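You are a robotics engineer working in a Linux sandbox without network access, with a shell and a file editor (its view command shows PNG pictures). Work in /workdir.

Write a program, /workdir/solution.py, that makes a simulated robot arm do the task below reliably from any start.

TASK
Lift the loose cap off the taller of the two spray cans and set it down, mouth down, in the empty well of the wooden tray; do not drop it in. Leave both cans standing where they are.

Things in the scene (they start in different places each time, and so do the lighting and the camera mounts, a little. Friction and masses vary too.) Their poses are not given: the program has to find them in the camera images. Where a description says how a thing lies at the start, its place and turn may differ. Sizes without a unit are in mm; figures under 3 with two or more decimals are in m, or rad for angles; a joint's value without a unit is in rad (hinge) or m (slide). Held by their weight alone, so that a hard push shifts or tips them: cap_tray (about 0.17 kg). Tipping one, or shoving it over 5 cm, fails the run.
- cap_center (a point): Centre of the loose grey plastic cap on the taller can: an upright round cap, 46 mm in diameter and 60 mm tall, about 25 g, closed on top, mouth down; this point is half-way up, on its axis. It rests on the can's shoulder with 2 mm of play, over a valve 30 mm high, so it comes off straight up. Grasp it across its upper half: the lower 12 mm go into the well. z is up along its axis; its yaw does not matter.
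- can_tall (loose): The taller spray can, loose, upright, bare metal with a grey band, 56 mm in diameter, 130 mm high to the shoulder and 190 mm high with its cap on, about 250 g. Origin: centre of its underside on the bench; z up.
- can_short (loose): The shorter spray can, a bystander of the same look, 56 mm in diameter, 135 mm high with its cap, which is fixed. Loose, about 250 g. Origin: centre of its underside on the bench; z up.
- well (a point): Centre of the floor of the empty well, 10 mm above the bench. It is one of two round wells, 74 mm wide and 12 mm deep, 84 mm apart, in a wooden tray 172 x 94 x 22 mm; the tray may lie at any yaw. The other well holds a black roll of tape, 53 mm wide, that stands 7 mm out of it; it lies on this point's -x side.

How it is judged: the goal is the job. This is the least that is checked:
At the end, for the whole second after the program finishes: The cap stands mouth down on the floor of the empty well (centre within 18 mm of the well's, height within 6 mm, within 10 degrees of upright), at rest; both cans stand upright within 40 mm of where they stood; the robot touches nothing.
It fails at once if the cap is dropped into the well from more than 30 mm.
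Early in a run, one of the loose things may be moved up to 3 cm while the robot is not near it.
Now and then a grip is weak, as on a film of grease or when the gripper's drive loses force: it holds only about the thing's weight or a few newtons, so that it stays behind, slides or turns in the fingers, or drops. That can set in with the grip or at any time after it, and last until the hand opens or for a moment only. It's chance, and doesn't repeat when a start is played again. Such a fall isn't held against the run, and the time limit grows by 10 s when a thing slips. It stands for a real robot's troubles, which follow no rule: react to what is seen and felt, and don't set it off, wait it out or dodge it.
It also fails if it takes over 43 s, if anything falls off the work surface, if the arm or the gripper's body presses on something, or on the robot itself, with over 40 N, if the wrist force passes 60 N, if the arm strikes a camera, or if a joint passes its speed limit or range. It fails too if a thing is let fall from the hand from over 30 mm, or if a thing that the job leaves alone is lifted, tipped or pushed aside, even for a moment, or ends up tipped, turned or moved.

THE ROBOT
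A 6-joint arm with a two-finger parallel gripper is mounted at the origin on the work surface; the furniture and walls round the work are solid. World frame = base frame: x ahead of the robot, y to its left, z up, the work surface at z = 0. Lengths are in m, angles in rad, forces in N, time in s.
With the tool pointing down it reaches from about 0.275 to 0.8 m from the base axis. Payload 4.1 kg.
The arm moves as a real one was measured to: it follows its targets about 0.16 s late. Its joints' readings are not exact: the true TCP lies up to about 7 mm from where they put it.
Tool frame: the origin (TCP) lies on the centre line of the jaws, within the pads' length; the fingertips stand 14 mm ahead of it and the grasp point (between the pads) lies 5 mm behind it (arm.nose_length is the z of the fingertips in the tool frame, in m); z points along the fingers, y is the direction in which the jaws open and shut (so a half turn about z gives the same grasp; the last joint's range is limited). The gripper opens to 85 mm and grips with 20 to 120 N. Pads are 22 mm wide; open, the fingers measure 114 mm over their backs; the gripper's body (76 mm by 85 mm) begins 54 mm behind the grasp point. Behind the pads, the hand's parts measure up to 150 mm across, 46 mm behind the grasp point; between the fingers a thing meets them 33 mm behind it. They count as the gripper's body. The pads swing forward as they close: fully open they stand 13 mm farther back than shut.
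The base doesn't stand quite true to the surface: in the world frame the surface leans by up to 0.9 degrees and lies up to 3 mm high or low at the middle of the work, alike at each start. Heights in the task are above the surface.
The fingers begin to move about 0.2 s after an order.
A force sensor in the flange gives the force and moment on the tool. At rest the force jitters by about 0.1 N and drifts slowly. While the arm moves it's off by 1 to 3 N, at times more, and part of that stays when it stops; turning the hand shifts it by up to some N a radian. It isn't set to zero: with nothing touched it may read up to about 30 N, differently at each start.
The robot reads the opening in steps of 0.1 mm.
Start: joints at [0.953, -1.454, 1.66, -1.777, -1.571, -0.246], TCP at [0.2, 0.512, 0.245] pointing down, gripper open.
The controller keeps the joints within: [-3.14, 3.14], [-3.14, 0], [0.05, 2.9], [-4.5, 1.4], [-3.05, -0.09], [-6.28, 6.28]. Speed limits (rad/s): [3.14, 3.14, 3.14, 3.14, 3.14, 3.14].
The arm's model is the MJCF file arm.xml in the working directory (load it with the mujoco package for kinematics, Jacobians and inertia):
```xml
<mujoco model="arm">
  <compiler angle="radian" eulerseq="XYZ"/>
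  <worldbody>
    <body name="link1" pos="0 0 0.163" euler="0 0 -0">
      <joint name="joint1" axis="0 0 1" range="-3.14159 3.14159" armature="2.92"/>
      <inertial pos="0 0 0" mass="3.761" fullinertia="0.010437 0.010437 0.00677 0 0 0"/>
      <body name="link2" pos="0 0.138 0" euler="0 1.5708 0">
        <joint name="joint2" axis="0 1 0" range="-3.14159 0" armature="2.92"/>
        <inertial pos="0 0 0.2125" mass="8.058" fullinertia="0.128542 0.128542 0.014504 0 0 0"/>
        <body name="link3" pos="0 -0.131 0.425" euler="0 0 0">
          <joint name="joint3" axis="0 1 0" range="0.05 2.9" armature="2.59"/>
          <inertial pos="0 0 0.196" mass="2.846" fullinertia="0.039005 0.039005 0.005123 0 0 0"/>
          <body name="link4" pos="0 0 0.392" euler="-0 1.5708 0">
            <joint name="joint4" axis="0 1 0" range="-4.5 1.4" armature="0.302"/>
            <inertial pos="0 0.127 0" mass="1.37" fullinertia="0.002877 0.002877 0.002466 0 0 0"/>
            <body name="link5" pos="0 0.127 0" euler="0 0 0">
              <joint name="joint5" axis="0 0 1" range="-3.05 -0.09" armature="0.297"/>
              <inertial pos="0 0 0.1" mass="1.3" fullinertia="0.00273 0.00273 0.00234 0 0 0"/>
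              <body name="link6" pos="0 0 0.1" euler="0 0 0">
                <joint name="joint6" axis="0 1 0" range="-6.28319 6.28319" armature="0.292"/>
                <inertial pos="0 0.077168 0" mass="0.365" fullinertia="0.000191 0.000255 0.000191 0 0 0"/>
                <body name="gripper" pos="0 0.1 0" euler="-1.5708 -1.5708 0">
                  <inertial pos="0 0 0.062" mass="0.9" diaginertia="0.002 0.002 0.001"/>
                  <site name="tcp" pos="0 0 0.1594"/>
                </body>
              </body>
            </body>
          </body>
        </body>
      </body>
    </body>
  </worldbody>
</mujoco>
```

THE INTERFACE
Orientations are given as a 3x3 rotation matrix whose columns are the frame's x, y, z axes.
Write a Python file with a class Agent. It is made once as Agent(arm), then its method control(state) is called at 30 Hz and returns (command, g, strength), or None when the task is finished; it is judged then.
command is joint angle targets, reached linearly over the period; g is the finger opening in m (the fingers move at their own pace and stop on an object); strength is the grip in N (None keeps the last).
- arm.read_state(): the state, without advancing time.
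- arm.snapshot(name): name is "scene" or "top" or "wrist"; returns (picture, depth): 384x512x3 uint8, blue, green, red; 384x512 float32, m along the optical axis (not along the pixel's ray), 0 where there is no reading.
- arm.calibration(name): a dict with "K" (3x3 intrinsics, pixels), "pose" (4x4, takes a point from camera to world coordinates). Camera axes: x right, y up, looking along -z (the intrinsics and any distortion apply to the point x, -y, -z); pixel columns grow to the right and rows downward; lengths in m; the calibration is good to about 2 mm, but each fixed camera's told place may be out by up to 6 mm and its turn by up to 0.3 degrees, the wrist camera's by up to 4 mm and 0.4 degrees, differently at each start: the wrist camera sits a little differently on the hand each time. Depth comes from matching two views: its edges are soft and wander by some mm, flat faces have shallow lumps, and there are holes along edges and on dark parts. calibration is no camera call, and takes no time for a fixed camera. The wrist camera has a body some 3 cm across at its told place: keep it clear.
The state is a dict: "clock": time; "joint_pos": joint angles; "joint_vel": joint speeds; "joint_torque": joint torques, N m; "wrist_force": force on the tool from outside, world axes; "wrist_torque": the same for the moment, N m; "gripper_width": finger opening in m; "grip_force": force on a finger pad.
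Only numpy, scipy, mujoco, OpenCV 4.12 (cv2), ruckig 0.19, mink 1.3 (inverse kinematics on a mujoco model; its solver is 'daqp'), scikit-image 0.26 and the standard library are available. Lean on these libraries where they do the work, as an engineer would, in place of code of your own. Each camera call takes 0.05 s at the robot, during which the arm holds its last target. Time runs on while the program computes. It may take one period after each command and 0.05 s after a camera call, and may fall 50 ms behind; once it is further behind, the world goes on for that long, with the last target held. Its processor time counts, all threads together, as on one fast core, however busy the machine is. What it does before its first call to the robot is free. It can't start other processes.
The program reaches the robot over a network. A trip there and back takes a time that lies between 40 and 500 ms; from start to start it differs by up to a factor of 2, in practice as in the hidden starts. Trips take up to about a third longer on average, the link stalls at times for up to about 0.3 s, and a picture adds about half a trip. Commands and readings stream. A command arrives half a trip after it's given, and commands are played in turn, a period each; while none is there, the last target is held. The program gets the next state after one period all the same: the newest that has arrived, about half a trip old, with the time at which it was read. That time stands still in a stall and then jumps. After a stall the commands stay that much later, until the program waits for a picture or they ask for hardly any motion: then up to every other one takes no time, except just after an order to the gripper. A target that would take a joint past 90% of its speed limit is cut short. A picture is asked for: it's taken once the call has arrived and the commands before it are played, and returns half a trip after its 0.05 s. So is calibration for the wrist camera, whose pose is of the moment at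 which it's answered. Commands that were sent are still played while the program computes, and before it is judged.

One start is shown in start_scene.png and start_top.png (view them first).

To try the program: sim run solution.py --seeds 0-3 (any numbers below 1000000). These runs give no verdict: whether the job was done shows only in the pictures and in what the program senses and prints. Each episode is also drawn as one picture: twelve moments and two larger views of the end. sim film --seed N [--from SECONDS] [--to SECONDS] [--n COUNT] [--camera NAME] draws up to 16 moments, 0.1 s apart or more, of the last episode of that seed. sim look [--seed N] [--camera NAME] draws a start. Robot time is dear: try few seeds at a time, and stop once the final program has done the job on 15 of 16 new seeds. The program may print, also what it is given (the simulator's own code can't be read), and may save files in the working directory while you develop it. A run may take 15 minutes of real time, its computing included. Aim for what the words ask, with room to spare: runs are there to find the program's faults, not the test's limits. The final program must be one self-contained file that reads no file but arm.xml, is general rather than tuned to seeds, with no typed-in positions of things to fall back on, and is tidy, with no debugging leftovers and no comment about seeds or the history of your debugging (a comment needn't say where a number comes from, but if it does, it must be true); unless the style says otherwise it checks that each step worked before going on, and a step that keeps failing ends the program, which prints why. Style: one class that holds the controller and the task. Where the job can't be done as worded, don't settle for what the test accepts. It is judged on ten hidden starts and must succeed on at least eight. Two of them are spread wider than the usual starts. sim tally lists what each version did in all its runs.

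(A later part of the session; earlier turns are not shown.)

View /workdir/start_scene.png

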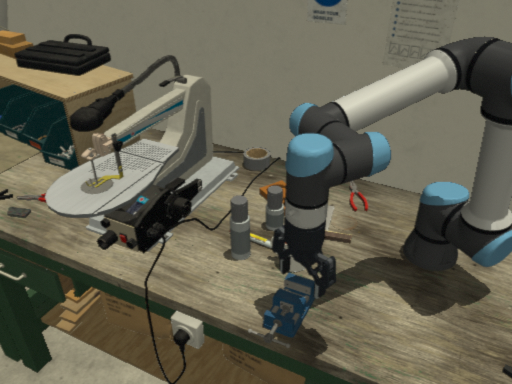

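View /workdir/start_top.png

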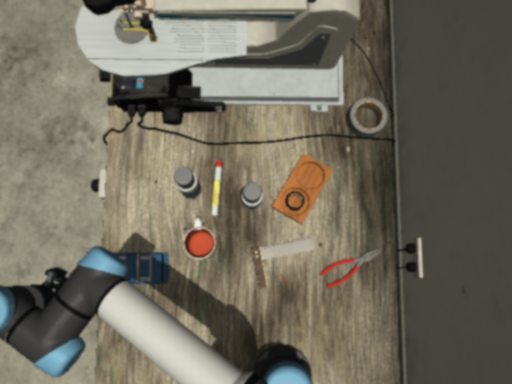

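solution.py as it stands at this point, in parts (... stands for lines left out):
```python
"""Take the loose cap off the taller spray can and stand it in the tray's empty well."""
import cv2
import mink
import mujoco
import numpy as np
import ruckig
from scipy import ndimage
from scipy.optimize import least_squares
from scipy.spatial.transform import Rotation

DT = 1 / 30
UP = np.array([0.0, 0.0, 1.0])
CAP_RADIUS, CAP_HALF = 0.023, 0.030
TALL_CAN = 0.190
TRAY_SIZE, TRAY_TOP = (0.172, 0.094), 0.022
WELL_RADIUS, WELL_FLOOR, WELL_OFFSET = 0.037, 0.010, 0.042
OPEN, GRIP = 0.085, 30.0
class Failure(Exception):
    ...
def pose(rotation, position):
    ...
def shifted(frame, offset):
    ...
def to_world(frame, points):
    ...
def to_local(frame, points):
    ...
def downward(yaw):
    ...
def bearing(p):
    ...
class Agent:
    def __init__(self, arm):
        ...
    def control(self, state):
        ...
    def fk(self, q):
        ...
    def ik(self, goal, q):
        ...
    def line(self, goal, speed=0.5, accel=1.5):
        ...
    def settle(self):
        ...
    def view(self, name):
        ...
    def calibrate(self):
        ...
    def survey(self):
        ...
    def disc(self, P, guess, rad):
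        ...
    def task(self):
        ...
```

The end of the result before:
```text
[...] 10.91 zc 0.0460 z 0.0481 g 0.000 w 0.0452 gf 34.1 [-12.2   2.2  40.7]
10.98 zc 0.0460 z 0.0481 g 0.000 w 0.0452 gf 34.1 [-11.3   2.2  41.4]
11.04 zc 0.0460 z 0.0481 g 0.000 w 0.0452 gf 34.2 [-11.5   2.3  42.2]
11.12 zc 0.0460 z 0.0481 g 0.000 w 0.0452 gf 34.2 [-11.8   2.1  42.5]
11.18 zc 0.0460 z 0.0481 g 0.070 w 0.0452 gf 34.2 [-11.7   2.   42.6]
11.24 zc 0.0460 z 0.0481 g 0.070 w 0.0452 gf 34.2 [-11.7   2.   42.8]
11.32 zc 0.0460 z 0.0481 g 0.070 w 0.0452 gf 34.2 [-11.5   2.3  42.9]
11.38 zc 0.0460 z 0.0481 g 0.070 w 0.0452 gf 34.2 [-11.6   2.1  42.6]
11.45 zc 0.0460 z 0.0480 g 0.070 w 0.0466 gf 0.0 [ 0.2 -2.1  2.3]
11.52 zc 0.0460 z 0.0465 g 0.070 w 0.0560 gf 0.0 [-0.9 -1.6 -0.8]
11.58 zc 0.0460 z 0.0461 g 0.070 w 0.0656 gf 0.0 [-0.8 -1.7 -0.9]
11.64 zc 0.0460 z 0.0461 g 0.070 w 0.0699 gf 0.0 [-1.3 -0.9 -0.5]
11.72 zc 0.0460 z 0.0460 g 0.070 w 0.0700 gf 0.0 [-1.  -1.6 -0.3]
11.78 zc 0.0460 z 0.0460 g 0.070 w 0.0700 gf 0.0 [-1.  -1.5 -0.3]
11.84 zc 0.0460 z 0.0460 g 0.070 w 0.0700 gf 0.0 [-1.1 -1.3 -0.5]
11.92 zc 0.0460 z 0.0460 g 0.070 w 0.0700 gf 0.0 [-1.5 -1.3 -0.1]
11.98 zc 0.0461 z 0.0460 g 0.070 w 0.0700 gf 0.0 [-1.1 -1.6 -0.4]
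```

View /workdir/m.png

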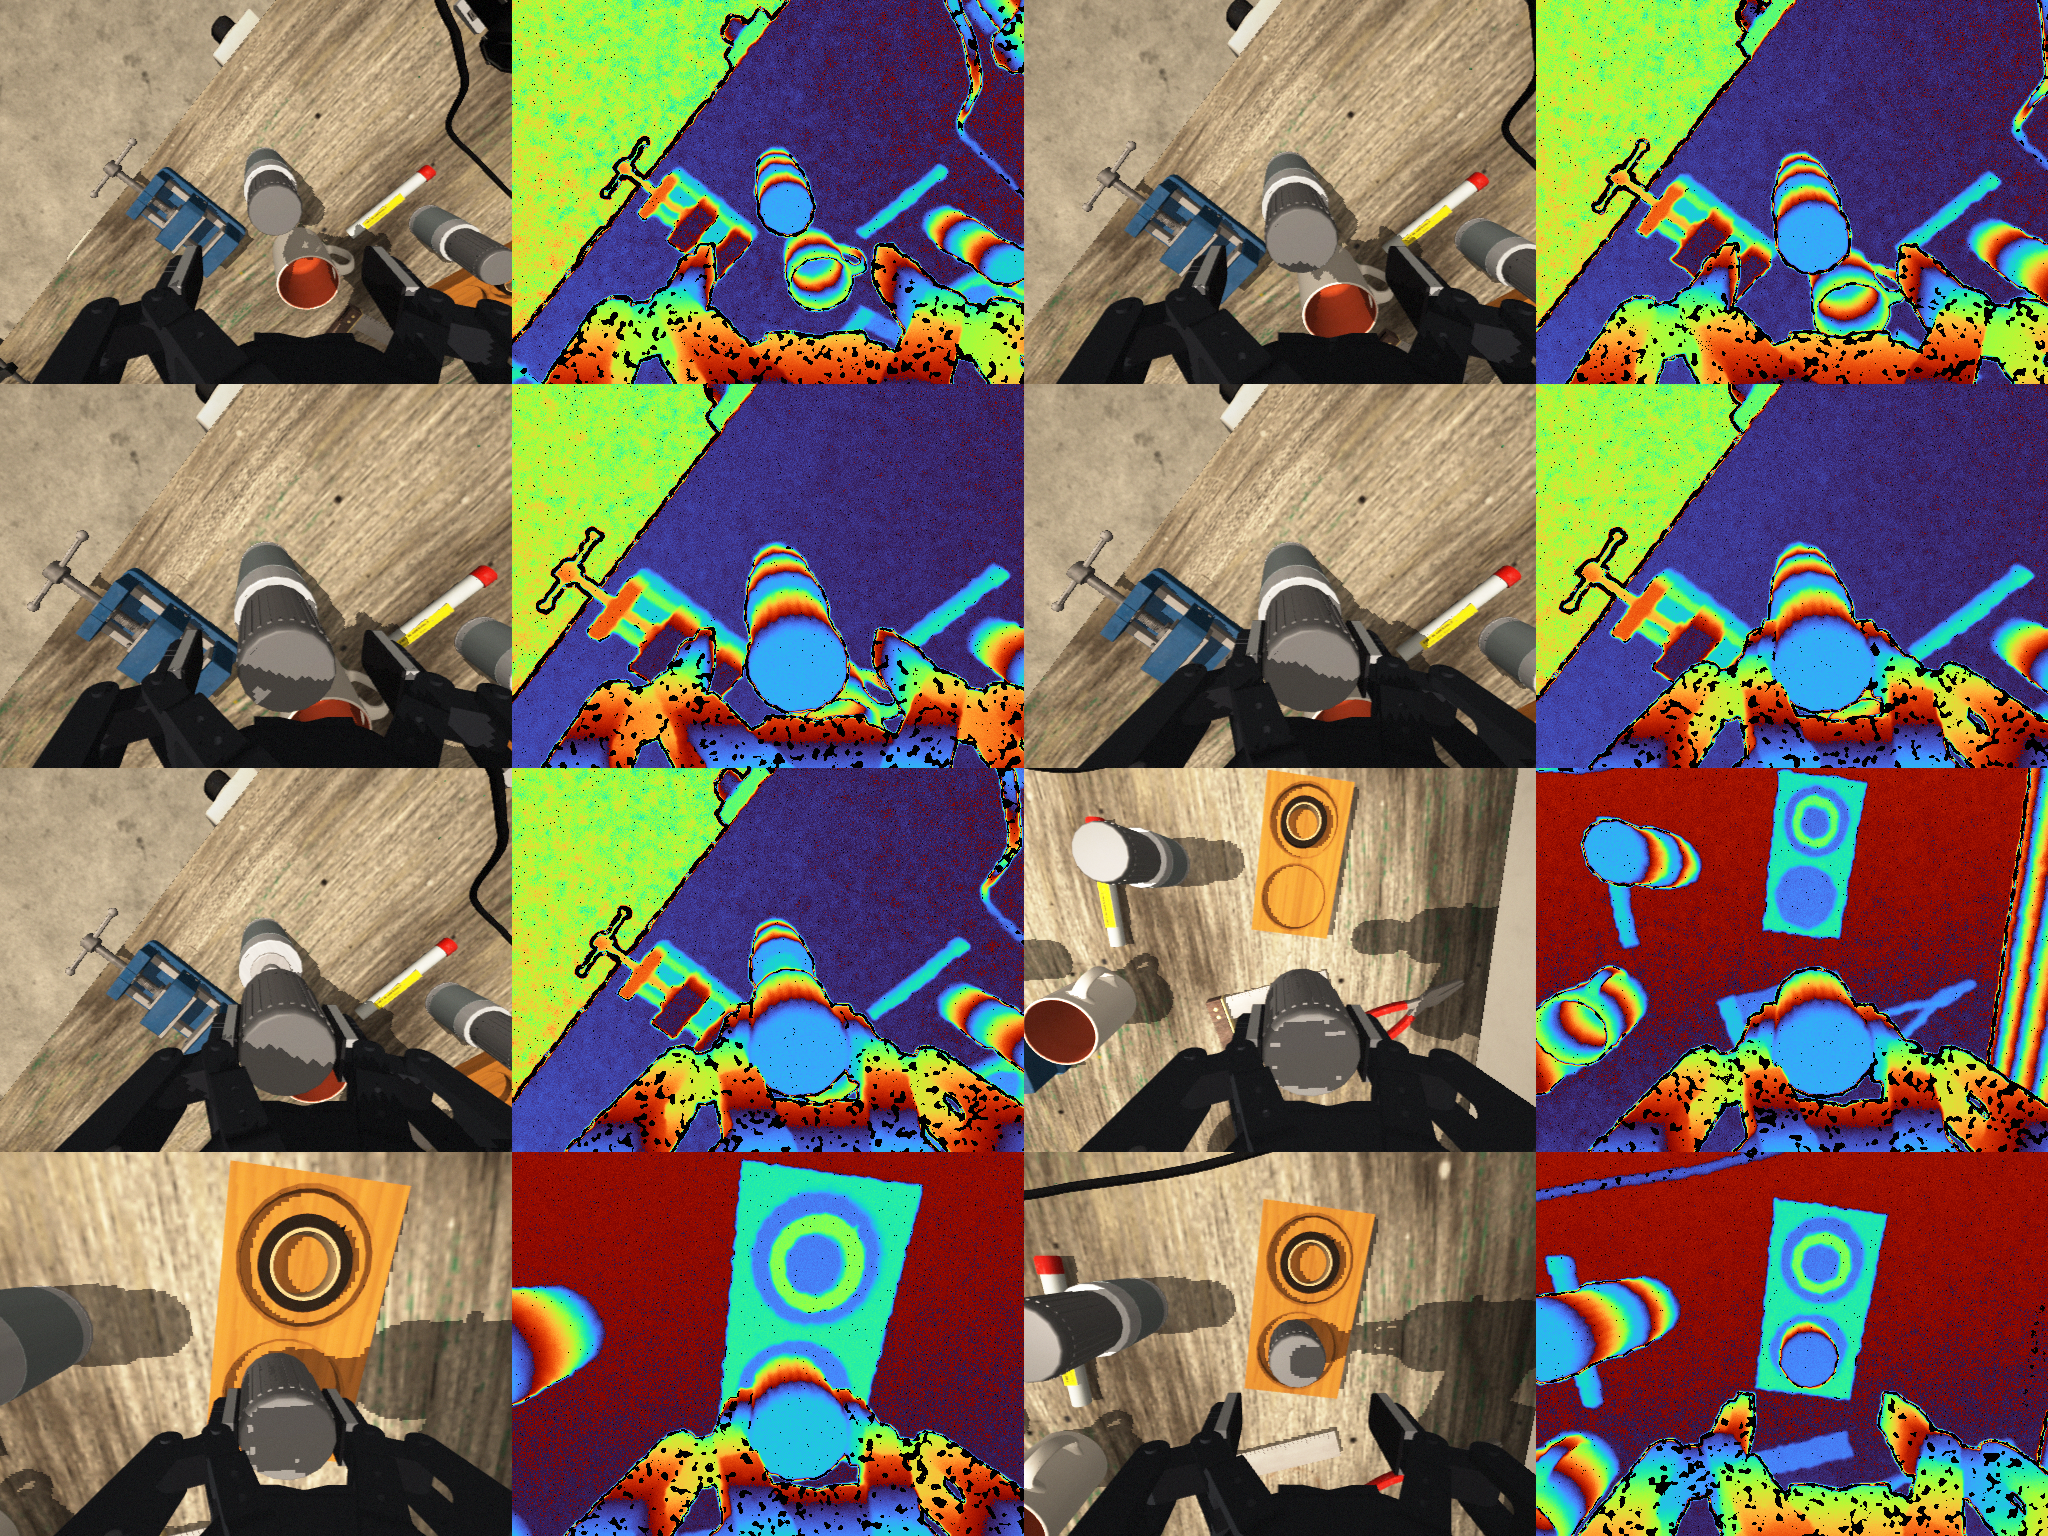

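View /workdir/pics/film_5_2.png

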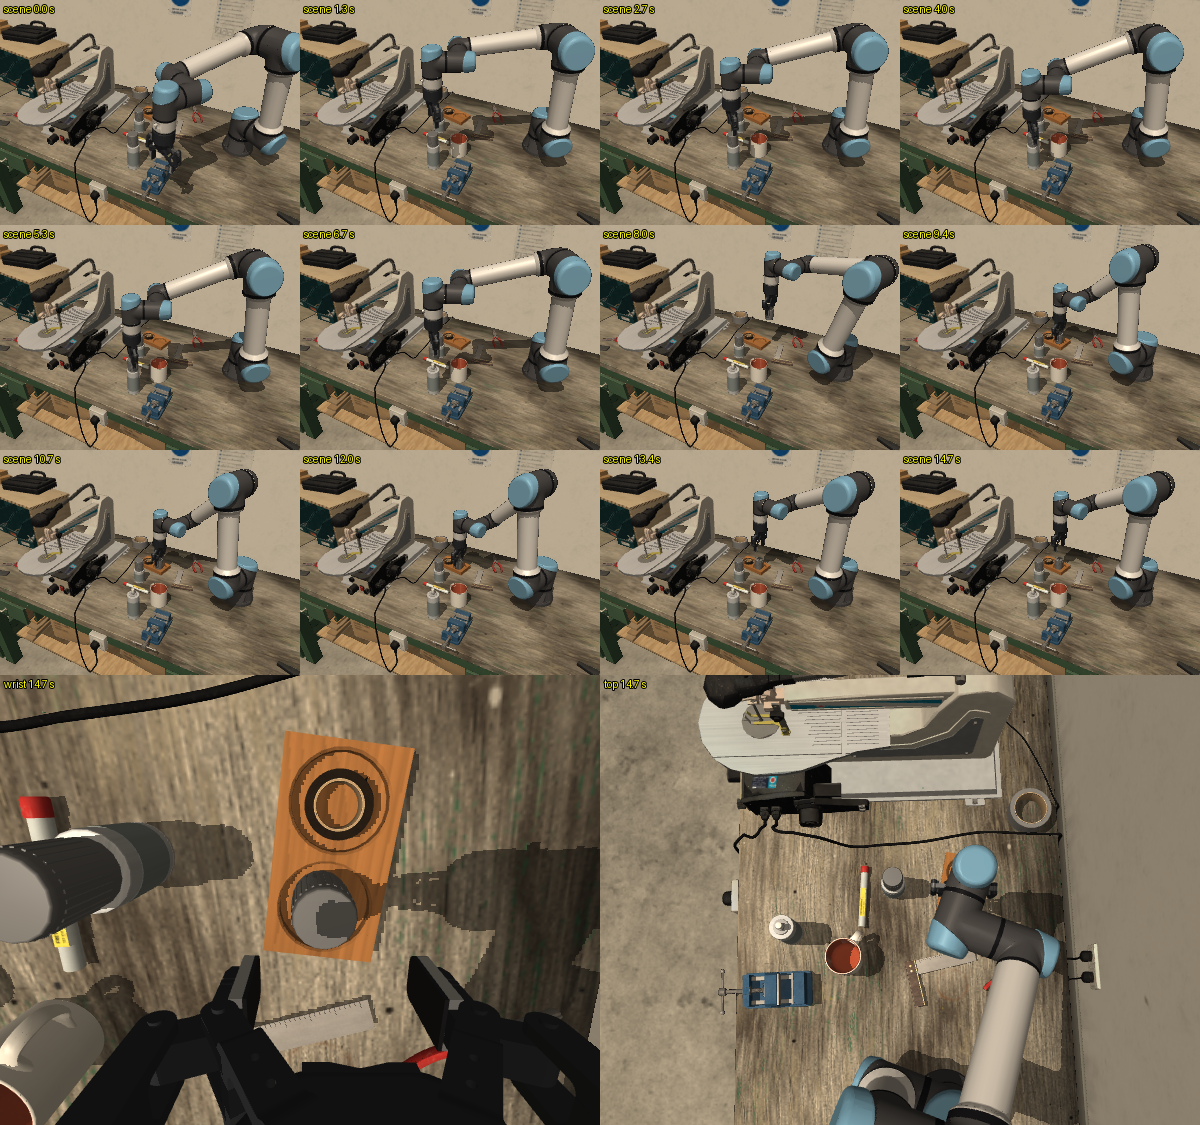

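```bash
cd /workdir; cat > solution.py <<'E'
"""Take the loose cap off the taller spray can and stand it in the tray's empty well.

The top camera finds things roughly; the wrist camera, calibrated on the finger
pads, measures them before each step. The task is a generator that yields once
per control period. A cap is a pair (centre, axis), the axis pointing from its
mouth to its closed end. Poses are 4x4 matrices.
"""
import cv2
import mink
import mujoco
import numpy as np
import ruckig
from scipy import ndimage
from scipy.optimize import least_squares
from scipy.spatial import cKDTree
from scipy.spatial.transform import Rotation

DT = 1 / 30
UP = np.array([0.0, 0.0, 1.0])

CAP_RADIUS, CAP_HALF = 0.023, 0.030
TALL_CAN, SHORT_CAN = 0.190, 0.135
TRAY_SIZE, TRAY_TOP = (0.094, 0.172), 0.022
WELL_RADIUS, WELL_FLOOR, WELL_OFFSET = 0.037, 0.010, 0.042

OPEN, RELEASE, PAD_HALF_WIDTH = 0.085, 0.072, 0.011
GRIP = 25.0
GRASP_DEPTH = 0.022         # of the TCP below the top of an upright cap
TRAVEL_HEIGHT = 0.245       # of the TCP: a held cap passes over both cans
JOINT_SPEED = 2.2
TOUCH_FORCE, BUMP_FORCE = 2.5, 15.0
WANTED_CLEARANCE = 0.04
ATTEMPTS = 5

# Boxes round the hand, as (centre, half size) in the tool frame.
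HAND = np.array([
    [[0, 0, -0.015], [0.013, 0.057, 0.027]],            # fingers
    [[0, 0, -0.070], [0.022, 0.075, 0.035]],            # finger links
    [[0, 0, -0.140], [0.042, 0.044, 0.085]],            # body and flange
    [[0.065, -0.015, -0.135], [0.030, 0.022, 0.025]],   # camera
])


def pose(rotation, position):
    out = np.eye(4)
    out[:3, :3], out[:3, 3] = rotation, position
    return out


def shifted(frame, offset):
    return pose(frame[:3, :3], frame[:3, 3] + offset)


def at_height(frame, z):
    return shifted(frame, (z - frame[2, 3]) * UP)


def to_world(frame, points):
    return points @ frame[:3, :3].T + frame[:3, 3]


def to_local(frame, points):
    return (points - frame[:3, 3]) @ frame[:3, :3]


def unit(vector):
    return vector / np.linalg.norm(vector)


def bearing(vector):
    return np.arctan2(vector[1], vector[0])


def flat_distance(points, centre):
    return np.hypot(points[..., 0] - centre[0], points[..., 1] - centre[1])


def downward(yaw):
    """The tool pointing down, with its camera side towards `yaw`."""
    return Rotation.from_euler("xz", [np.pi, yaw]).as_matrix()


def yaw_turns(count):
    return Rotation.from_rotvec(np.outer(np.arange(count) * 2 * np.pi / count, UP)).as_matrix()


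def righting(direction):
    """The least rotation that turns `direction` up; none for a tilt within the noise."""
    turn = Rotation.align_vectors([UP], [direction])[0]
    return turn.as_matrix() if turn.magnitude() > np.radians(3) else np.eye(3)


def cap_coordinates(points, cap):
    """Distances of points along the cap's axis and from it."""
    offset = points - cap[0]
    along = offset @ cap[1]
    return along, np.sqrt(np.maximum((offset ** 2).sum(-1) - along ** 2, 0))


def cap_distance(points, cap):
    """Signed distance of points from the cap, taken as a solid cylinder."""
    along, radial = cap_coordinates(points, cap)
    end, side = np.abs(along) - CAP_HALF, radial - CAP_RADIUS
    return np.hypot(np.maximum(end, 0), np.maximum(side, 0)) + np.minimum(np.maximum(end, side), 0)


def blobs(mask, least):
    """Masks of the regions of at least `least` pixels, without thin parts, largest first."""
    labels, _ = ndimage.label(cv2.medianBlur(mask.astype(np.uint8), 5))
    sizes = np.bincount(labels[mask], minlength=1)
    return [(labels == i) & mask for i in np.argsort(-sizes) if i and sizes[i] >= least]


def thinned(points, count):
    return points[::len(points) // count + 1]


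class Agent:
    def __init__(self, arm):
        self.config = mink.Configuration(mujoco.MjModel.from_xml_path("arm.xml"))
        self.ik_task = mink.FrameTask("tcp", "site", position_cost=1.0, orientation_cost=0.3)
        self.ik_limits = [mink.ConfigurationLimit(self.config.model, min_distance_from_limits=0.1)]
        self.arm = arm
        self.state = arm.read_state()
        self.q = np.array(self.state["joint_pos"])
        self.home = self.target = self.fk(self.q)
        self.opening = OPEN
        self.cameras = {name: arm.calibration(name) for name in ("top", "wrist")}
        self.mount = np.linalg.inv(self.home) @ self.cameras["wrist"]["pose"]
        self.first_heights = None   # top view of the undisturbed bench
        self.obstacles = {}         # points on raised things, as each camera last saw them
        self.well = None            # centre of the empty well's floor
        self.held = None            # the gripped cap, in the tool frame
        self.steps = self.task()

    def control(self, state):
        self.state = state
        try:
            next(self.steps)
        except StopIteration:
            return None
        except RuntimeError as why:
            print(f"Giving up: {why}.")
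            return None
        return self.q.copy(), self.opening, GRIP

    # ---- The task ----

    def task(self):
        self.calibrate_mount()
        summit = yield from self.survey()
        for _ in range(ATTEMPTS):
            cap = yield from self.locate_cap(summit)
            if cap is not None and self.seated(cap):
                break
            summit = None if cap is None else (yield from self.transfer(cap))
        else:
            raise RuntimeError(f"the cap was not seen standing in the well after {ATTEMPTS} attempts")
        print("The cap stands mouth down in the well.")

    def survey(self):
        """Find the empty well; return the top of the taller can."""
        for _ in range(3):
            picture, points, heights = self.scan("top")
            summit, self.well = self.find_tall_can(points, heights), self.find_tray(picture, points, heights)
            if summit is not None and self.well is not None:
                self.first_heights = heights
                return summit
            self.home = pose(Rotation.from_rotvec(0.12 * UP).as_matrix(), 0.02 * UP) @ self.home
            yield from self.travel(self.home)
        raise RuntimeError(f"the {'taller can' if summit is None else 'tray'} is not in the top view")

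    def locate_cap(self, summit):
        """Measure the cap whose top is near `summit`; search the bench if it isn't there."""
        cap = None if summit is None else (yield from self.inspect(summit))
        if cap is None:
            yield from self.travel(self.home)
            summit = self.find_fallen_cap(*self.scan("top"))
            cap = None if summit is None else (yield from self.inspect(summit))
            print("The cap is not to be seen." if cap is None else "Found the cap again.")
        return cap

    def inspect(self, summit):
        """Look down on the cap and tell its closed end from its mouth."""
        height = max(summit[2] + 0.08, TALL_CAN + 0.02)
        if flat_distance(self.target[:3, 3], summit) < 0.03 and self.target[2, 2] < -0.95:
            yield from self.line(at_height(self.target, height))
            yield from self.settle()
        else:
            yield from self.travel(at_height(pose(downward(bearing(summit)), summit), height))
        points = self.scan("wrist")[1]
        cap = self.find_cap(points, summit)
        if cap is not None and abs(cap[1][2]) < 0.7:
            sides = [downward(bearing(sign * cap[1])) for sign in (-1, 1)]
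            yield from self.travel(self.choose([at_height(pose(r, cap[0] + 0.1 * r[:, 0]), height) for r in sides]))
            points = self.view("wrist")[1]
            cap = self.find_cap(points, cap[0] + CAP_RADIUS * UP)
        return None if cap is None else self.orient_cap(points, cap)

    def seated(self, cap):
        centre, axis = cap
        return (axis[2] > np.cos(np.radians(6))
                and flat_distance(centre, self.well) < WELL_RADIUS - CAP_RADIUS + 0.002
                and abs(centre[2] - CAP_HALF - self.well[2]) < 0.005)

    def transfer(self, cap):
        """One pick and place. Returns where the cap's top should be now, None if unknown."""
        summit = cap[0] + (CAP_HALF if abs(cap[1][2]) > 0.7 else CAP_RADIUS) * UP
        if not (yield from self.pick(cap)):
            print("The cap did not come up with the hand.")
        else:
            if self.held[1][2] < 0:
                summit = yield from self.stand_in_well()
            else:
                summit = yield from self.lay_on_side(cap[0] - CAP_HALF * UP)
            if summit is None:
                print("The cap slipped out of the fingers.")
        yield from self.let_go()
        return summit

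    def pick(self, cap):
        """Grasp the cap and lift it straight up; True if it is in the hand then."""
        self.opening = OPEN
        grasp = self.choose(self.grasps(cap), cap)
        yield from self.travel(shifted(grasp, 0.05 * UP))
        close_up = self.fit_cap(self.view("wrist")[1], [cap])
        if close_up is None or close_up[1] @ cap[1] < 0.98:
            return False
        grasp = shifted(grasp, close_up[0] - cap[0])
        if not (yield from self.line(grasp, 0.10, stop=self.force_watch(BUMP_FORCE))):
            yield from self.line(shifted(grasp, 0.05 * UP))
            return False
        yield from self.settle()
        self.opening = 0.0
        yield from self.wait(lambda: self.state["gripper_width"] < 2 * CAP_RADIUS + 0.001, 2.0)
        yield from self.wait(lambda: self.state["grip_force"] > 0.8 * GRIP, 0.3)
        self.held = to_local(grasp, close_up[0]), close_up[1] @ grasp[:3, :3]
        yield from self.line(shifted(grasp, 0.07 * UP), 0.12, 0.8)
        yield from self.settle()
        return self.measure_held(self.view("wrist")[1])

    def stand_in_well(self):
        """Carry the cap to the tray, measure the well past it and set it down there."""
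        for back in (0.05, 0.02, 0.08):
            stand = self.choose(self.placements(self.well))
            camera = to_world(at_height(stand, TRAVEL_HEIGHT), self.mount[:3, 3])
            if stand[2, 2] > -0.95 or flat_distance(camera, self.well) > 0.1:
                stand = pose(downward(bearing(self.well)), self.well)
            height = TRAVEL_HEIGHT + max(self.held[0][2] - (CAP_HALF - GRASP_DEPTH), 0)
            yield from self.travel(at_height(shifted(stand, -back * stand[:3, 0]), height))
            picture, points, heights = self.scan("wrist")
            well = self.find_well(picture, points, heights)
            if well is not None:
                self.well = well
            if not self.measure_held(points):
                return None
            if well is not None:
                return well + 2 * CAP_HALF * UP if (yield from self.set_down(well)) else None
        raise RuntimeError("the wrist camera does not see the empty well")

    def lay_on_side(self, spot):
        """The first of the two quarter turns that right a cap standing mouth up."""
        return spot + 2 * CAP_RADIUS * UP if (yield from self.set_down(spot)) else None

    def set_down(self, spot):
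        """Lower the held cap until it touches `spot`; False if it is lost on the way."""
        goal = self.choose(self.placements(spot))
        for gap, speed in ((0.050, 0.25), (0.014, 0.08)):
            yield from self.travel(shifted(goal, gap * UP), speed)
            if not self.measure_held(self.view("wrist")[1]):
                return False
            goal = self.placements(spot)[0]
        yield from self.travel(shifted(goal, 0.004 * UP), 0.03)
        touched = self.force_watch(TOUCH_FORCE)
        if (yield from self.line(shifted(goal, -0.004 * UP), 0.003, stop=touched)):
            print("No touch felt at the measured height.")
        else:
            # The target runs ahead of the arm: take it back to where the cap touched.
            yield from self.line(at_height(self.target, self.tool()[2, 3]))
        return True

    def let_go(self):
        """Open the fingers and draw the hand straight up."""
        self.held = None
        self.opening = max(self.opening, RELEASE)
        if not (yield from self.wait(lambda: self.state["gripper_width"] > RELEASE - 0.003, 2.5)):
            raise RuntimeError("the gripper does not open")
        yield from self.line(at_height(self.target, max(self.target[2, 3], TALL_CAN + 0.02)), 0.3)
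        self.opening = OPEN

    # ---- Planning ----

    def grasps(self, cap):
        """Tool poses that grasp the cap: along its axis if it is upright, else
        slanted by 45 degrees, which leaves room for a quarter turn."""
        centre, axis = cap
        if axis[2] > 0.7:
            position = centre + (CAP_HALF - GRASP_DEPTH) * axis
            tilt, facing = righting(axis).T, downward(bearing(centre))
            return [pose(tilt @ turn @ facing, position) for turn in yaw_turns(12)]
        if axis[2] < -0.7:
            corners = [(-axis, unit(np.cross(axis, turn[:, 0]))) for turn in yaw_turns(12)]
        else:
            corners = [(axis, unit(UP - axis[2] * axis))]
        out = []
        for end, side in corners:
            z = -unit(end + side)
            for y in (np.cross(end, side), np.cross(side, end)):
                out.append(pose(np.column_stack([np.cross(y, z), y, z]), centre + 0.011 * end + 0.002 * side))
        return out

    def placements(self, spot):
        """Tool poses that rest the held cap on `spot`, the nearest first: mouth
        down if it is held by its closed end, else on its side."""
        centre, axis = self.held
        up, height = (axis, CAP_HALF) if axis[2] < 0 else (unit(axis[2] * axis - UP), CAP_RADIUS)
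        now = self.target[:3, :3]
        return [pose(r, spot + height * UP - r @ centre) for r in yaw_turns(16) @ righting(now @ up) @ now]

    def choose(self, goals, cap=None):
        """The reachable goal that best combines clearance (`cap` apart) and a short move."""
        columns = self.obstacle_columns(goals[0][:3, 3], cap)
        best, best_cost = None, np.inf
        for goal in goals:
            q = self.ik(goal, self.q)
            if q is None:
                continue
            cost = np.abs(q - self.q) @ [1, 1, 1, 1, 1, 0.5]
            if cost < best_cost:
                room = self.clearance(q, columns)
                cost += 200 * max(WANTED_CLEARANCE - room, 0)
                if room > 0 and cost < best_cost:
                    best, best_cost = goal, cost
        if best is None:
            raise RuntimeError("the hand has no room to reach its goal")
        return best

    def obstacle_columns(self, near, cap):
        """The obstacles round `near`, filled down to the bench, on a 1 cm grid."""
        points = np.vstack(list(self.obstacles.values()))
        points = points[flat_distance(points, near) < 0.4]
        if cap is not None:
            points = points[flat_distance(points, cap[0]) > 0.05]
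        cells = np.round((points - [near[0], near[1], 0]) / 0.01).astype(int) + [40, 40, 0]
        tops = np.zeros((81, 81), int)
        np.maximum.at(tops, (cells[:, 0], cells[:, 1]), cells[:, 2])
        if cap is not None and cap[0][2] > SHORT_CAN:
            tops[32:49, 32:49] = 0      # the cap's own can, which may have been moved since it was seen
        solid = np.arange(1, tops.max() + 2) <= tops[..., None]
        shell = np.argwhere(solid & ~ndimage.binary_erosion(solid, border_value=1))
        return (shell - [40, 40, -1]) * 0.01 + [near[0], near[1], 0]

    def clearance(self, q, points):
        """Least distance of the hand, wrist and forearm from the points, and of the hand from the arm."""
        tool, spine = self.fk(q), self.spine(q)
        room = min(self.hand_distance(tool, spine[:21]).min() - 0.07, flat_distance(spine[21:], (0, 0)).min() - 0.2)
        if len(points):
            room = min(room, self.hand_distance(tool, points).min(), cKDTree(spine[14:-6]).query(points)[0].min() - 0.07)
        return room

    @staticmethod
    def hand_distance(tool, points):
        local = to_local(tool, points)
        return np.min([np.linalg.norm(np.maximum(np.abs(local - centre) - half, 0), axis=-1) for centre, half in HAND], axis=0)

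    # ---- Kinematics and motion ----

    def fk(self, q):
        self.config.update(q)
        return self.config.get_transform_frame_to_world("tcp", "site").as_matrix()

    def tool(self):
        return self.fk(self.state["joint_pos"])

    def spine(self, q):
        """Points along the arm from the shoulder to the TCP, seven to a link."""
        tcp = self.fk(q)[:3, 3]
        joints = np.vstack([self.config.data.xpos[1:7], tcp])
        return np.vstack([np.linspace(a, b, 7) for a, b in zip(joints, joints[1:])])

    def ik(self, goal, q):
        """Joint angles near `q` that reach `goal`, or None."""
        self.config.update(q)
        self.ik_task.set_target(mink.SE3.from_matrix(goal))
        for _ in range(20):
            if np.linalg.norm(self.ik_task.compute_error(self.config)) < 2e-5:
                return self.config.q
            step = mink.solve_ik(self.config, [self.ik_task], 1.0, "daqp", damping=1e-5, limits=self.ik_limits)
            self.config.integrate_inplace(step, 0.5 / max(np.abs(step).max(), 0.5))
        return None

    def line(self, goal, speed=0.5, accel=1.5, stop=None):
        """Move the tool straight to `goal`. Brakes and returns False once `stop()` holds."""
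        start = self.target
        shift = goal[:3, 3] - start[:3, 3]
        turn = Rotation.from_matrix(goal[:3, :3] @ start[:3, :3].T).as_rotvec()
        length = max(np.linalg.norm(shift), 0.28 * np.linalg.norm(turn))
        if length < 1e-4:
            return True
        profile, request, step = ruckig.Ruckig(1, DT), ruckig.InputParameter(1), ruckig.OutputParameter(1)
        request.current_position, request.target_position = [0.0], [length]
        request.max_velocity, request.max_acceleration, request.max_jerk = [speed], [accel], [10 * accel]
        result, stopped = ruckig.Result.Working, False
        while result == ruckig.Result.Working:
            if stop is not None and stop():
                request.control_interface, stopped = ruckig.ControlInterface.Velocity, True
            result = profile.update(request, step)
            step.pass_to_input(request)
            share = step.new_position[0] / length
            self.target = pose(Rotation.from_rotvec(share * turn).as_matrix() @ start[:3, :3], start[:3, 3] + share * shift)
            q = self.ik(self.target, self.q)
            if q is None:
                raise RuntimeError("the path leaves the arm's reach")
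            periods = int(np.abs(q - self.q).max() / (JOINT_SPEED * DT)) + 1
            for waypoint in np.linspace(self.q, q, periods + 1)[1:]:
                self.q = waypoint
                yield
        return not stopped

    def travel(self, goal, descent_speed=0.25):
        """Go to `goal`, over the cans unless it lies straight below, and come to rest.
        The descent stops short if a held cap is lost."""
        turning = np.trace(goal[:3, :3].T @ self.target[:3, :3]) < 1 + 2 * np.cos(0.2)
        if turning or flat_distance(goal[:3, 3], self.target[:3, 3]) > 0.025:
            height = max(TRAVEL_HEIGHT, goal[2, 3])
            if self.target[2, 3] < TRAVEL_HEIGHT - 0.01:
                yield from self.line(at_height(self.target, height))
            yield from self.line(at_height(goal, height))
        yield from self.line(goal, descent_speed, stop=self.cap_lost)
        yield from self.settle()

    def wait(self, condition, seconds):
        for _ in range(round(seconds / DT)):
            yield
            if condition():
                return True
        return False

    def settle(self):
        def at_rest():
            return np.abs(self.state["joint_pos"] - self.q).max() < 0.001 and np.abs(self.state["joint_vel"]).max() < 0.015

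        yield from self.wait(at_rest, 2.0)
        if np.abs(self.state["joint_pos"] - self.q).max() > 0.02:
            raise RuntimeError("the arm does not reach its target")

    def force_watch(self, limit):
        """A test for whether the upward force on the hand has grown by `limit` since now."""
        before = self.state["wrist_force"][2]
        return lambda: self.state["wrist_force"][2] - before > limit

    def cap_lost(self):
        return self.held is not None and self.state["gripper_width"] < 2 * CAP_RADIUS - 0.008

    # ---- Vision ----

    def view(self, name):
        """A picture and each pixel's world point, NaN in holes and on smeared depth edges."""
        picture, depth = self.arm.snapshot(name)
        self.state = self.arm.read_state()
        frame = self.tool() @ self.mount if name == "wrist" else self.cameras[name]["pose"]
        (fx, _, cx), (_, fy, cy), _ = self.cameras[name]["K"]
        depth = np.where(depth > 0, depth, np.nan)
        depth[np.hypot(*np.gradient(depth)) > 8 * depth / fx] = np.nan
        rows, cols = np.indices(depth.shape, sparse=True)
        return picture, to_world(frame, np.dstack([(cols - cx) / fx * depth, (cy - rows) / fy * depth, -depth]))

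    def scan(self, name):
        """A view with each pixel's height above the bench; also notes the obstacles in it."""
        picture, points = self.view(name)
        flat = thinned(points[np.abs(points[..., 2]) < 0.025], 2000)
        if len(flat) < 100:
            raise RuntimeError(f"the {name} camera does not see the bench")
        plane = least_squares(lambda c: flat[:, :2] @ c[:2] + c[2] - flat[:, 2], [0, 0, np.median(flat[:, 2])],
                              loss="cauchy", f_scale=0.002).x
        heights = points @ [-plane[0], -plane[1], 1] - plane[2]
        solid = ndimage.binary_erosion(heights > 0.035)
        raised = thinned(points[solid], 20000)
        if name == "wrist":
            keep = self.hand_distance(self.tool(), raised) > 0.06
        else:
            keep = cKDTree(self.spine(self.q)).query(raised)[0] > 0.12
        self.obstacles[name] = raised[keep]
        return picture, points, heights

    def calibrate_mount(self):
        """Shift the wrist camera's told place so that it sees the open pads where they are."""
        for _ in range(3):
            x, y, z = to_local(self.tool(), self.view("wrist")[1].reshape(-1, 3)).T
            pads = (z > -0.030) & (z < -0.010) & (np.abs(np.abs(y) - OPEN / 2) < 0.012)
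            faces = [y[pads & (np.abs(x) < 0.005) & (side * y > 0)] for side in (-1, 1)]
            if min(map(len, faces)) < 20:
                continue
            middle = np.mean([np.median(face) for face in faces])
            edges = x[pads & (np.abs(np.abs(y - middle) - OPEN / 2 - 0.004) < 0.002)]
            if len(edges) >= 20:
                self.mount = shifted(self.mount, [PAD_HALF_WIDTH - np.median(edges), -middle, 0])
                return
        raise RuntimeError("the wrist camera does not see the finger pads")

    def find_tall_can(self, points, heights):
        """Centre of the best free-standing, cap-sized patch at the taller can's height."""
        arm = cKDTree(self.spine(self.q))
        best, best_score = None, 0.6
        for blob in blobs((np.abs(heights - TALL_CAN) < 0.02) & (flat_distance(points, (0, 0)) < 0.82), 80):
            patch = points[blob]
            centre, size, _ = cv2.minAreaRect(patch[:, :2].astype(np.float32))
            summit = np.r_[centre, np.median(patch[:, 2])]
            if min(size) < 0.025 or max(size) > 0.065 or arm.query(summit)[0] < 0.09:
                continue
            around = heights[np.abs(flat_distance(points, summit) - 0.055) < 0.015]
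            score = np.sum(around < 0.1) / max(len(around), 1)
            if score > best_score:
                best, best_score = summit, score
        return best

    @staticmethod
    def find_tray(picture, points, heights):
        """Rough place of the empty well: the end of the orange rectangle without the dark tape."""
        hue, saturation, value = cv2.split(cv2.cvtColor(picture, cv2.COLOR_BGR2HSV))
        low = (np.abs(heights - TRAY_TOP) < 0.018) & (flat_distance(points, (0, 0)) < 0.9)
        best, best_error = None, 0.04
        for threshold in (125, 150, 175):
            wood = ndimage.binary_closing((hue >= 6) & (hue <= 20) & (saturation > threshold), iterations=2)
            for blob in blobs(wood & low, 800):
                corners = cv2.boxPoints(cv2.minAreaRect(points[blob][:, :2].astype(np.float32)))
                sides = sorted(np.diff(corners[:3], axis=0), key=np.linalg.norm)
                error = np.abs(np.linalg.norm(sides, axis=1) - TRAY_SIZE).sum()
                if error < best_error:
                    best, best_error = [corners.mean(0) + s * WELL_OFFSET * unit(sides[1]) for s in (-1, 1)], error
        if best is None:
            return None
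        return np.r_[max(best, key=lambda well: np.percentile(value[flat_distance(points, well) < 0.03], 20)), WELL_FLOOR]

    def find_well(self, picture, points, heights):
        """Centre of the full wooden disc of the well's size at the height of its floor."""
        wood = cv2.cvtColor(picture, cv2.COLOR_BGR2HSV)[..., 1] > 80
        floor = wood & (np.abs(heights - WELL_FLOOR) < 0.004) & (flat_distance(points, self.well) < 0.15)
        for blob in blobs(floor, 600):
            patch = points[blob]
            centre, size, _ = cv2.minAreaRect(patch[:, :2].astype(np.float32))
            filled = np.mean(flat_distance(patch, centre) < 0.7 * WELL_RADIUS) > 0.42
            if filled and np.abs(np.array(size) - 2 * WELL_RADIUS).max() < 0.01:
                return np.r_[centre, np.median(patch[:, 2])]
        return None

    def find_fallen_cap(self, picture, points, heights):
        """Top of the cap in a new top view: still on its can, or a low grey thing that wasn't there at first."""
        summit = self.find_tall_can(points, heights)
        if summit is not None:
            return summit
        grey = cv2.cvtColor(picture, cv2.COLOR_BGR2HSV)[..., 1] < 110
        new = heights - np.nan_to_num(self.first_heights) > 0.018
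        for blob in blobs(grey & new & (heights > 0.03) & (heights < 0.11), 60):
            summit = np.median(points[blob], axis=0)
            compact = np.percentile(flat_distance(points[blob], summit), 90) < 0.045
            if compact and np.sum(heights[flat_distance(points, summit) < 0.03] > 0.115) < 10:
                return summit
        return None

    def find_cap(self, points, summit):
        """The cap whose top is near `summit`, standing or lying; the sign of its axis is open."""
        level = points[np.abs(points[..., 2] - summit[2] - 0.005) < 0.02]
        for radius in (0.06, 0.04, 0.04):
            patch = level[flat_distance(level, summit) < radius]
            if len(patch) < 50:
                return None
            summit = np.r_[patch[:, :2].mean(0), np.percentile(patch[:, 2], 85)]
        guesses = [(summit - CAP_HALF * UP, UP)]
        if summit[2] < SHORT_CAN:
            guesses += [(summit - CAP_RADIUS * UP, turn[:, 0]) for turn in yaw_turns(8)[:4]]
        return self.fit_cap(points, guesses)

    @staticmethod
    def fit_cap(points, guesses):
        """The best fit of the cap's cylinder to the points, or None if none is good."""
        points = points[flat_distance(points, guesses[0][0]) < 0.06]
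        near = np.min([cap_distance(points, guess) for guess in guesses], axis=0) < 0.01
        points = thinned(points[near & (points[:, 2] > guesses[-1][0][2] - 0.017)], 700)
        if len(points) < 150:
            return None
        fits = []
        for centre, axis in guesses:
            start = np.r_[centre, CAP_HALF * axis]
            fits.append(least_squares(lambda x: np.r_[cap_distance(points, (x[:3], unit(x[3:]))), 0.3 * (x - start)],
                                      start, loss="cauchy", f_scale=0.001, x_scale=0.01, ftol=1e-4, max_nfev=30))
        best = min(fits, key=lambda fit: fit.cost)
        return (best.x[:3], unit(best.x[3:])) if np.mean(np.abs(best.fun) < 0.003) > 0.55 else None

    def orient_cap(self, points, cap):
        """Point the axis at the closed end, by whether the end facing the camera shows a lid."""
        centre, axis = cap
        sight = to_world(self.tool(), self.mount[:3, 3]) - centre
        axis = axis if axis @ sight > 0 else -axis
        sight = sight - CAP_HALF * axis
        along, radial = cap_coordinates(points, (centre, axis))
        inner = 0.6 * CAP_RADIUS
        seen = np.sum((radial < inner) & (np.abs(along - CAP_HALF) < 0.005))
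        expected = np.pi * (inner * self.cameras["wrist"]["K"][0, 0]) ** 2 * (unit(sight) @ axis) / (sight @ sight)
        return centre, axis if seen > 0.5 * expected else -axis

    def measure_held(self, points):
        """Update how the cap sits between the pads; False if it isn't there."""
        if self.cap_lost():
            return False
        tool = self.tool()
        points = points[flat_distance(points, tool[:3, 3]) < 0.08]
        local = to_local(tool, points)
        between = (np.abs(local[:, 1]) < CAP_RADIUS - 0.003) & (local[:, 2] > -0.038)
        centre, axis = to_world(tool, self.held[0]), tool[:3, :3] @ self.held[1]
        cap = self.fit_cap(points[between], [(centre - slide * UP, axis) for slide in (0, 0.018)])
        if cap is None:
            return False
        self.held = to_local(tool, cap[0]), cap[1] @ tool[:3, :3]
        return True
E
cat > rec.py <<'E'

import pickle as _pk, time as _tm, inspect as _in, os as _os
np.set_printoptions(precision=4, suppress=True, linewidth=200)
def _wrap(name, show):
    f = getattr(Agent, name); static = isinstance(Agent.__dict__[name], staticmethod)
    def g(s, *a, **k):
        r = f(*a, **k) if static else f(s, *a, **k)
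        print(f"{s.state['clock']:.1f} {name}", *show(s, r, a))
        return r
    setattr(Agent, name, g)
for _n in ('find_tall_can','find_tray','find_well','find_fallen_cap'): _wrap(_n, lambda s,r,a:[r])
_wrap('orient_cap', lambda s,r,a:r)
_wrap('measure_held', lambda s,r,a:[r,*s.held,s.state['gripper_width'],round(s.state['grip_force'],1)])
_wrap('choose', lambda s,r,a:[r[:3,3],'x',r[:3,0].round(2),'z',r[:3,2].round(2),'room %.3f'%s.clearance(s.ik(r,s.q),s.obstacle_columns(r[:3,3],a[1] if len(a)>1 else None))])
_Base = Agent
class Agent(_Base):
    def __init__(s, arm):
        s._v, s._log = [], []
        s._name = f'd/r{_tm.time()%100000:.3f}.pkl'
        print(s._name)
        super().__init__(arm)
    def view(s, name):
        out = super().view(name)
        s._v.append(dict(name=name, pic=out[0], P=out[1].astype(np.float32), st=s.state, tool=s.tool(), mount=s.mount, cams=s.cameras, held=s.held))
        return out
    def control(s, st):
        r = super().control(st)
        s._log.append((st, s.q.copy(), s.opening))
        if r is None:
            _pk.dump((s._v, s._log), open(s._name, 'wb'))
        return r
E
cat > off.py <<'E'
import pickle,sys,time,numpy as np
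from solution import *
np.set_printoptions(precision=4,suppress=True,linewidth=200)
class Arm:
    def __init__(s,f): s.V,s.L=pickle.load(open(f,'rb')); s.i=0
    def read_state(s): return s.V[s.i]['st']
    def calibration(s,n): return s.V[0]['cams'][n]
    def snapshot(s,n):
        v=s.V[s.i]; assert v['name']==n
        F=v['tool']@v['mount'] if n=='wrist' else v['cams'][n]['pose']
        return v['pic'],np.nan_to_num(-to_local(F,v['P'])[...,2]).astype(np.float32)
def T(n,f,*a):
    t=time.process_time();r=f(*a);print(f'{n} [{1000*(time.process_time()-t):.0f}ms]',r if n[0]!='_' else '');return r
if __name__=='__main__':
  for f in sys.argv[1:]:
    arm=Arm(f);A=Agent(arm);A.calibrate_mount();arm.i=1
    v=T('_scan',A.scan,'top');s=T('can',A.find_tall_can,*v[1:]);A.well=T('tray',A.find_tray,*v)
    def go(i): arm.i=i;A.q=arm.V[i]['st']['joint_pos'];A.target=A.fk(A.q)
    go(2);v=T('_scan',A.scan,'wrist');c=T('cap',A.find_cap,v[1],s);c=T('or',A.orient_cap,v[1],c)
    g=T('_choose',A.choose,A.grasps(c),c);print(g[:3,0],A.clearance(A.ik(g,A.q),A.obstacle_columns(c[0],c)))
    for i in (3,4,5): go(i);c=T('fit',A.fit_cap,A.view('wrist')[1],[c])
    A.held=to_local(A.target,c[0]),c[1]@A.target[:3,:3];print(A.held)
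    for i in (6,7,8): go(i);T('held',A.measure_held,A.view('wrist')[1]);print(A.held)
    go(7);A.well=T('well',A.find_well,*A.scan('wrist'));g=T('_choose',A.choose,A.placements(A.well));print(g[:3,0],g[:3,3],A.clearance(A.ik(g,A.q),A.obstacle_columns(A.well,None)))
    go(9);v=A.scan('wrist');c=T('cap',A.find_cap,v[1],A.well+.06*UP);c=A.orient_cap(v[1],c);print(c,A.seated(c));print()
E
OMP_NUM_THREADS=1 python3 off.py d/r87835*
```

```text
_scan [16ms] 
can [6ms] [ 0.4736 -0.0161  0.1794]
tray [19ms] [ 0.4606 -0.1992  0.01  ]
_scan [20ms] 
cap [8ms] (array([ 0.4742, -0.0254,  0.1625]), array([ 0.0021, -0.0058,  1.    ]))
or [5ms] (array([ 0.4742, -0.0254,  0.1625]), array([ 0.0021, -0.0058,  1.    ]))
_choose [11ms] 
[0.8915 0.453  0.    ] 0.053805627522733296
fit [7ms] (array([ 0.4745, -0.0248,  0.1624]), array([ 0.0016, -0.0069,  1.    ]))
fit [8ms] (array([ 0.4745, -0.0248,  0.1624]), array([ 0.0094, -0.0027,  1.    ]))
fit [7ms] (array([ 0.4748, -0.0244,  0.1624]), array([ 0.0069, -0.0029,  1.    ]))
(array([-0.0011,  0.0002,  0.0084]), array([ 0.0077,  0.0028, -1.    ]))
held [12ms] True
(array([-0.0017,  0.0001,  0.0089]), array([ 0.0056,  0.0008, -1.    ]))
held [12ms] True
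(array([-0.0017,  0.0003,  0.0089]), array([ 0.003 ,  0.0004, -1.    ]))
held [10ms] True
(array([-0.0017,  0.0003,  0.009 ]), array([ 0.0022, -0.0012, -1.    ]))
well [5ms] [ 0.462  -0.2093  0.0117]
_choose [10ms] 
[ 0.9999 -0.0158 -0.0001] [ 0.4637 -0.209   0.0507] 0.050424738131343266
cap [49ms] (array([ 0.4614, -0.2   ,  0.0416]), array([ 0.0061, -0.0026,  1.    ]))
(array([ 0.4614, -0.2   ,  0.0416]), array([ 0.0061, -0.0026,  1.    ])) True

_scan [18ms] 
can [7ms] [0.4123 0.3576 0.1891]
tray [16ms] [ 0.4641 -0.0472  0.01  ]
_scan [15ms] 
cap [9ms] (array([0.4088, 0.3506, 0.1633]), array([-0.0031, -0.0062,  1.    ]))
or [5ms] (array([0.4088, 0.3506, 0.1633]), array([-0.0031, -0.0062,  1.    ]))
_choose [11ms] 
[ 0.9829  0.1842 -0.    ] 0.04251019332550128
fit [6ms] (array([0.4092, 0.351 , 0.1635]), array([ 0.0003, -0.0094,  1.    ]))
fit [7ms] (array([0.4089, 0.3513, 0.1638]), array([-0.001 , -0.0063,  1.    ]))
fit [7ms] (array([0.4093, 0.3512, 0.1638]), array([ 0.0018, -0.0098,  1.    ]))
(array([-0.0008, -0.0001,  0.008 ]), array([-0.0044,  0.0087, -1.    ]))
held [12ms] True
(array([-0.0009, -0.0001,  0.0081]), array([ 0.0003,  0.0039, -1.    ]))
held [15ms] True
(array([-0.001 , -0.0001,  0.0081]), array([-0.0032,  0.0001, -1.    ]))
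held [11ms] True
(array([-0.0009, -0.0001,  0.0081]), array([-0.0031,  0.0019, -1.    ]))
well [5ms] [ 0.4563 -0.0516  0.0092]
_choose [11ms] 
[ 0.9579  0.2872 -0.0001] [ 0.4571 -0.0514  0.0473] 0.051243356963582426
cap [47ms] (array([ 0.4641, -0.0478,  0.04  ]), array([ 0.0108, -0.003 ,  0.9999]))
(array([ 0.4641, -0.0478,  0.04  ]), array([ 0.0108, -0.003 ,  0.9999])) True

_scan [16ms] 
can [6ms] [0.4436 0.3126 0.1894]
tray [16ms] [ 0.4392 -0.1229  0.01  ]
_scan [15ms] 
cap [8ms] (array([0.4449, 0.3097, 0.164 ]), array([ 0.0118, -0.0135,  0.9998]))
or [5ms] (array([0.4449, 0.3097, 0.164 ]), array([ 0.0118, -0.0135,  0.9998]))
_choose [12ms] 
[0.4251 0.9052 0.    ] 0.05317880333587695
fit [7ms] (array([0.4448, 0.3101, 0.1643]), array([ 0.0065, -0.0181,  0.9998]))
fit [7ms] (array([0.4452, 0.3099, 0.1646]), array([ 0.0039, -0.0124,  0.9999]))
fit [7ms] (array([0.4452, 0.3104, 0.1646]), array([ 0.0007, -0.0104,  0.9999]))
(array([-0.0005, -0.0004,  0.0081]), array([-0.0048,  0.0091, -0.9999]))
held [12ms] True
(array([-0.0006, -0.0004,  0.0081]), array([ 0.003 ,  0.0139, -0.9999]))
held [15ms] True
(array([-0.0007, -0.0002,  0.008 ]), array([ 0.0016,  0.0104, -0.9999]))
held [11ms] True
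(array([-0.0007, -0.0004,  0.008 ]), array([ 0.0013,  0.011 , -0.9999]))
well [5ms] [ 0.4348 -0.1227  0.0098]
_choose [10ms] 
[ 0.9929  0.119  -0.    ] [ 0.4356 -0.123   0.0479] 0.051122239015335275
cap [54ms] (array([ 0.4383, -0.122 ,  0.041 ]), array([ 0.0061, -0.0052,  1.    ]))
(array([ 0.4383, -0.122 ,  0.041 ]), array([ 0.0061, -0.0052,  1.    ])) True
```

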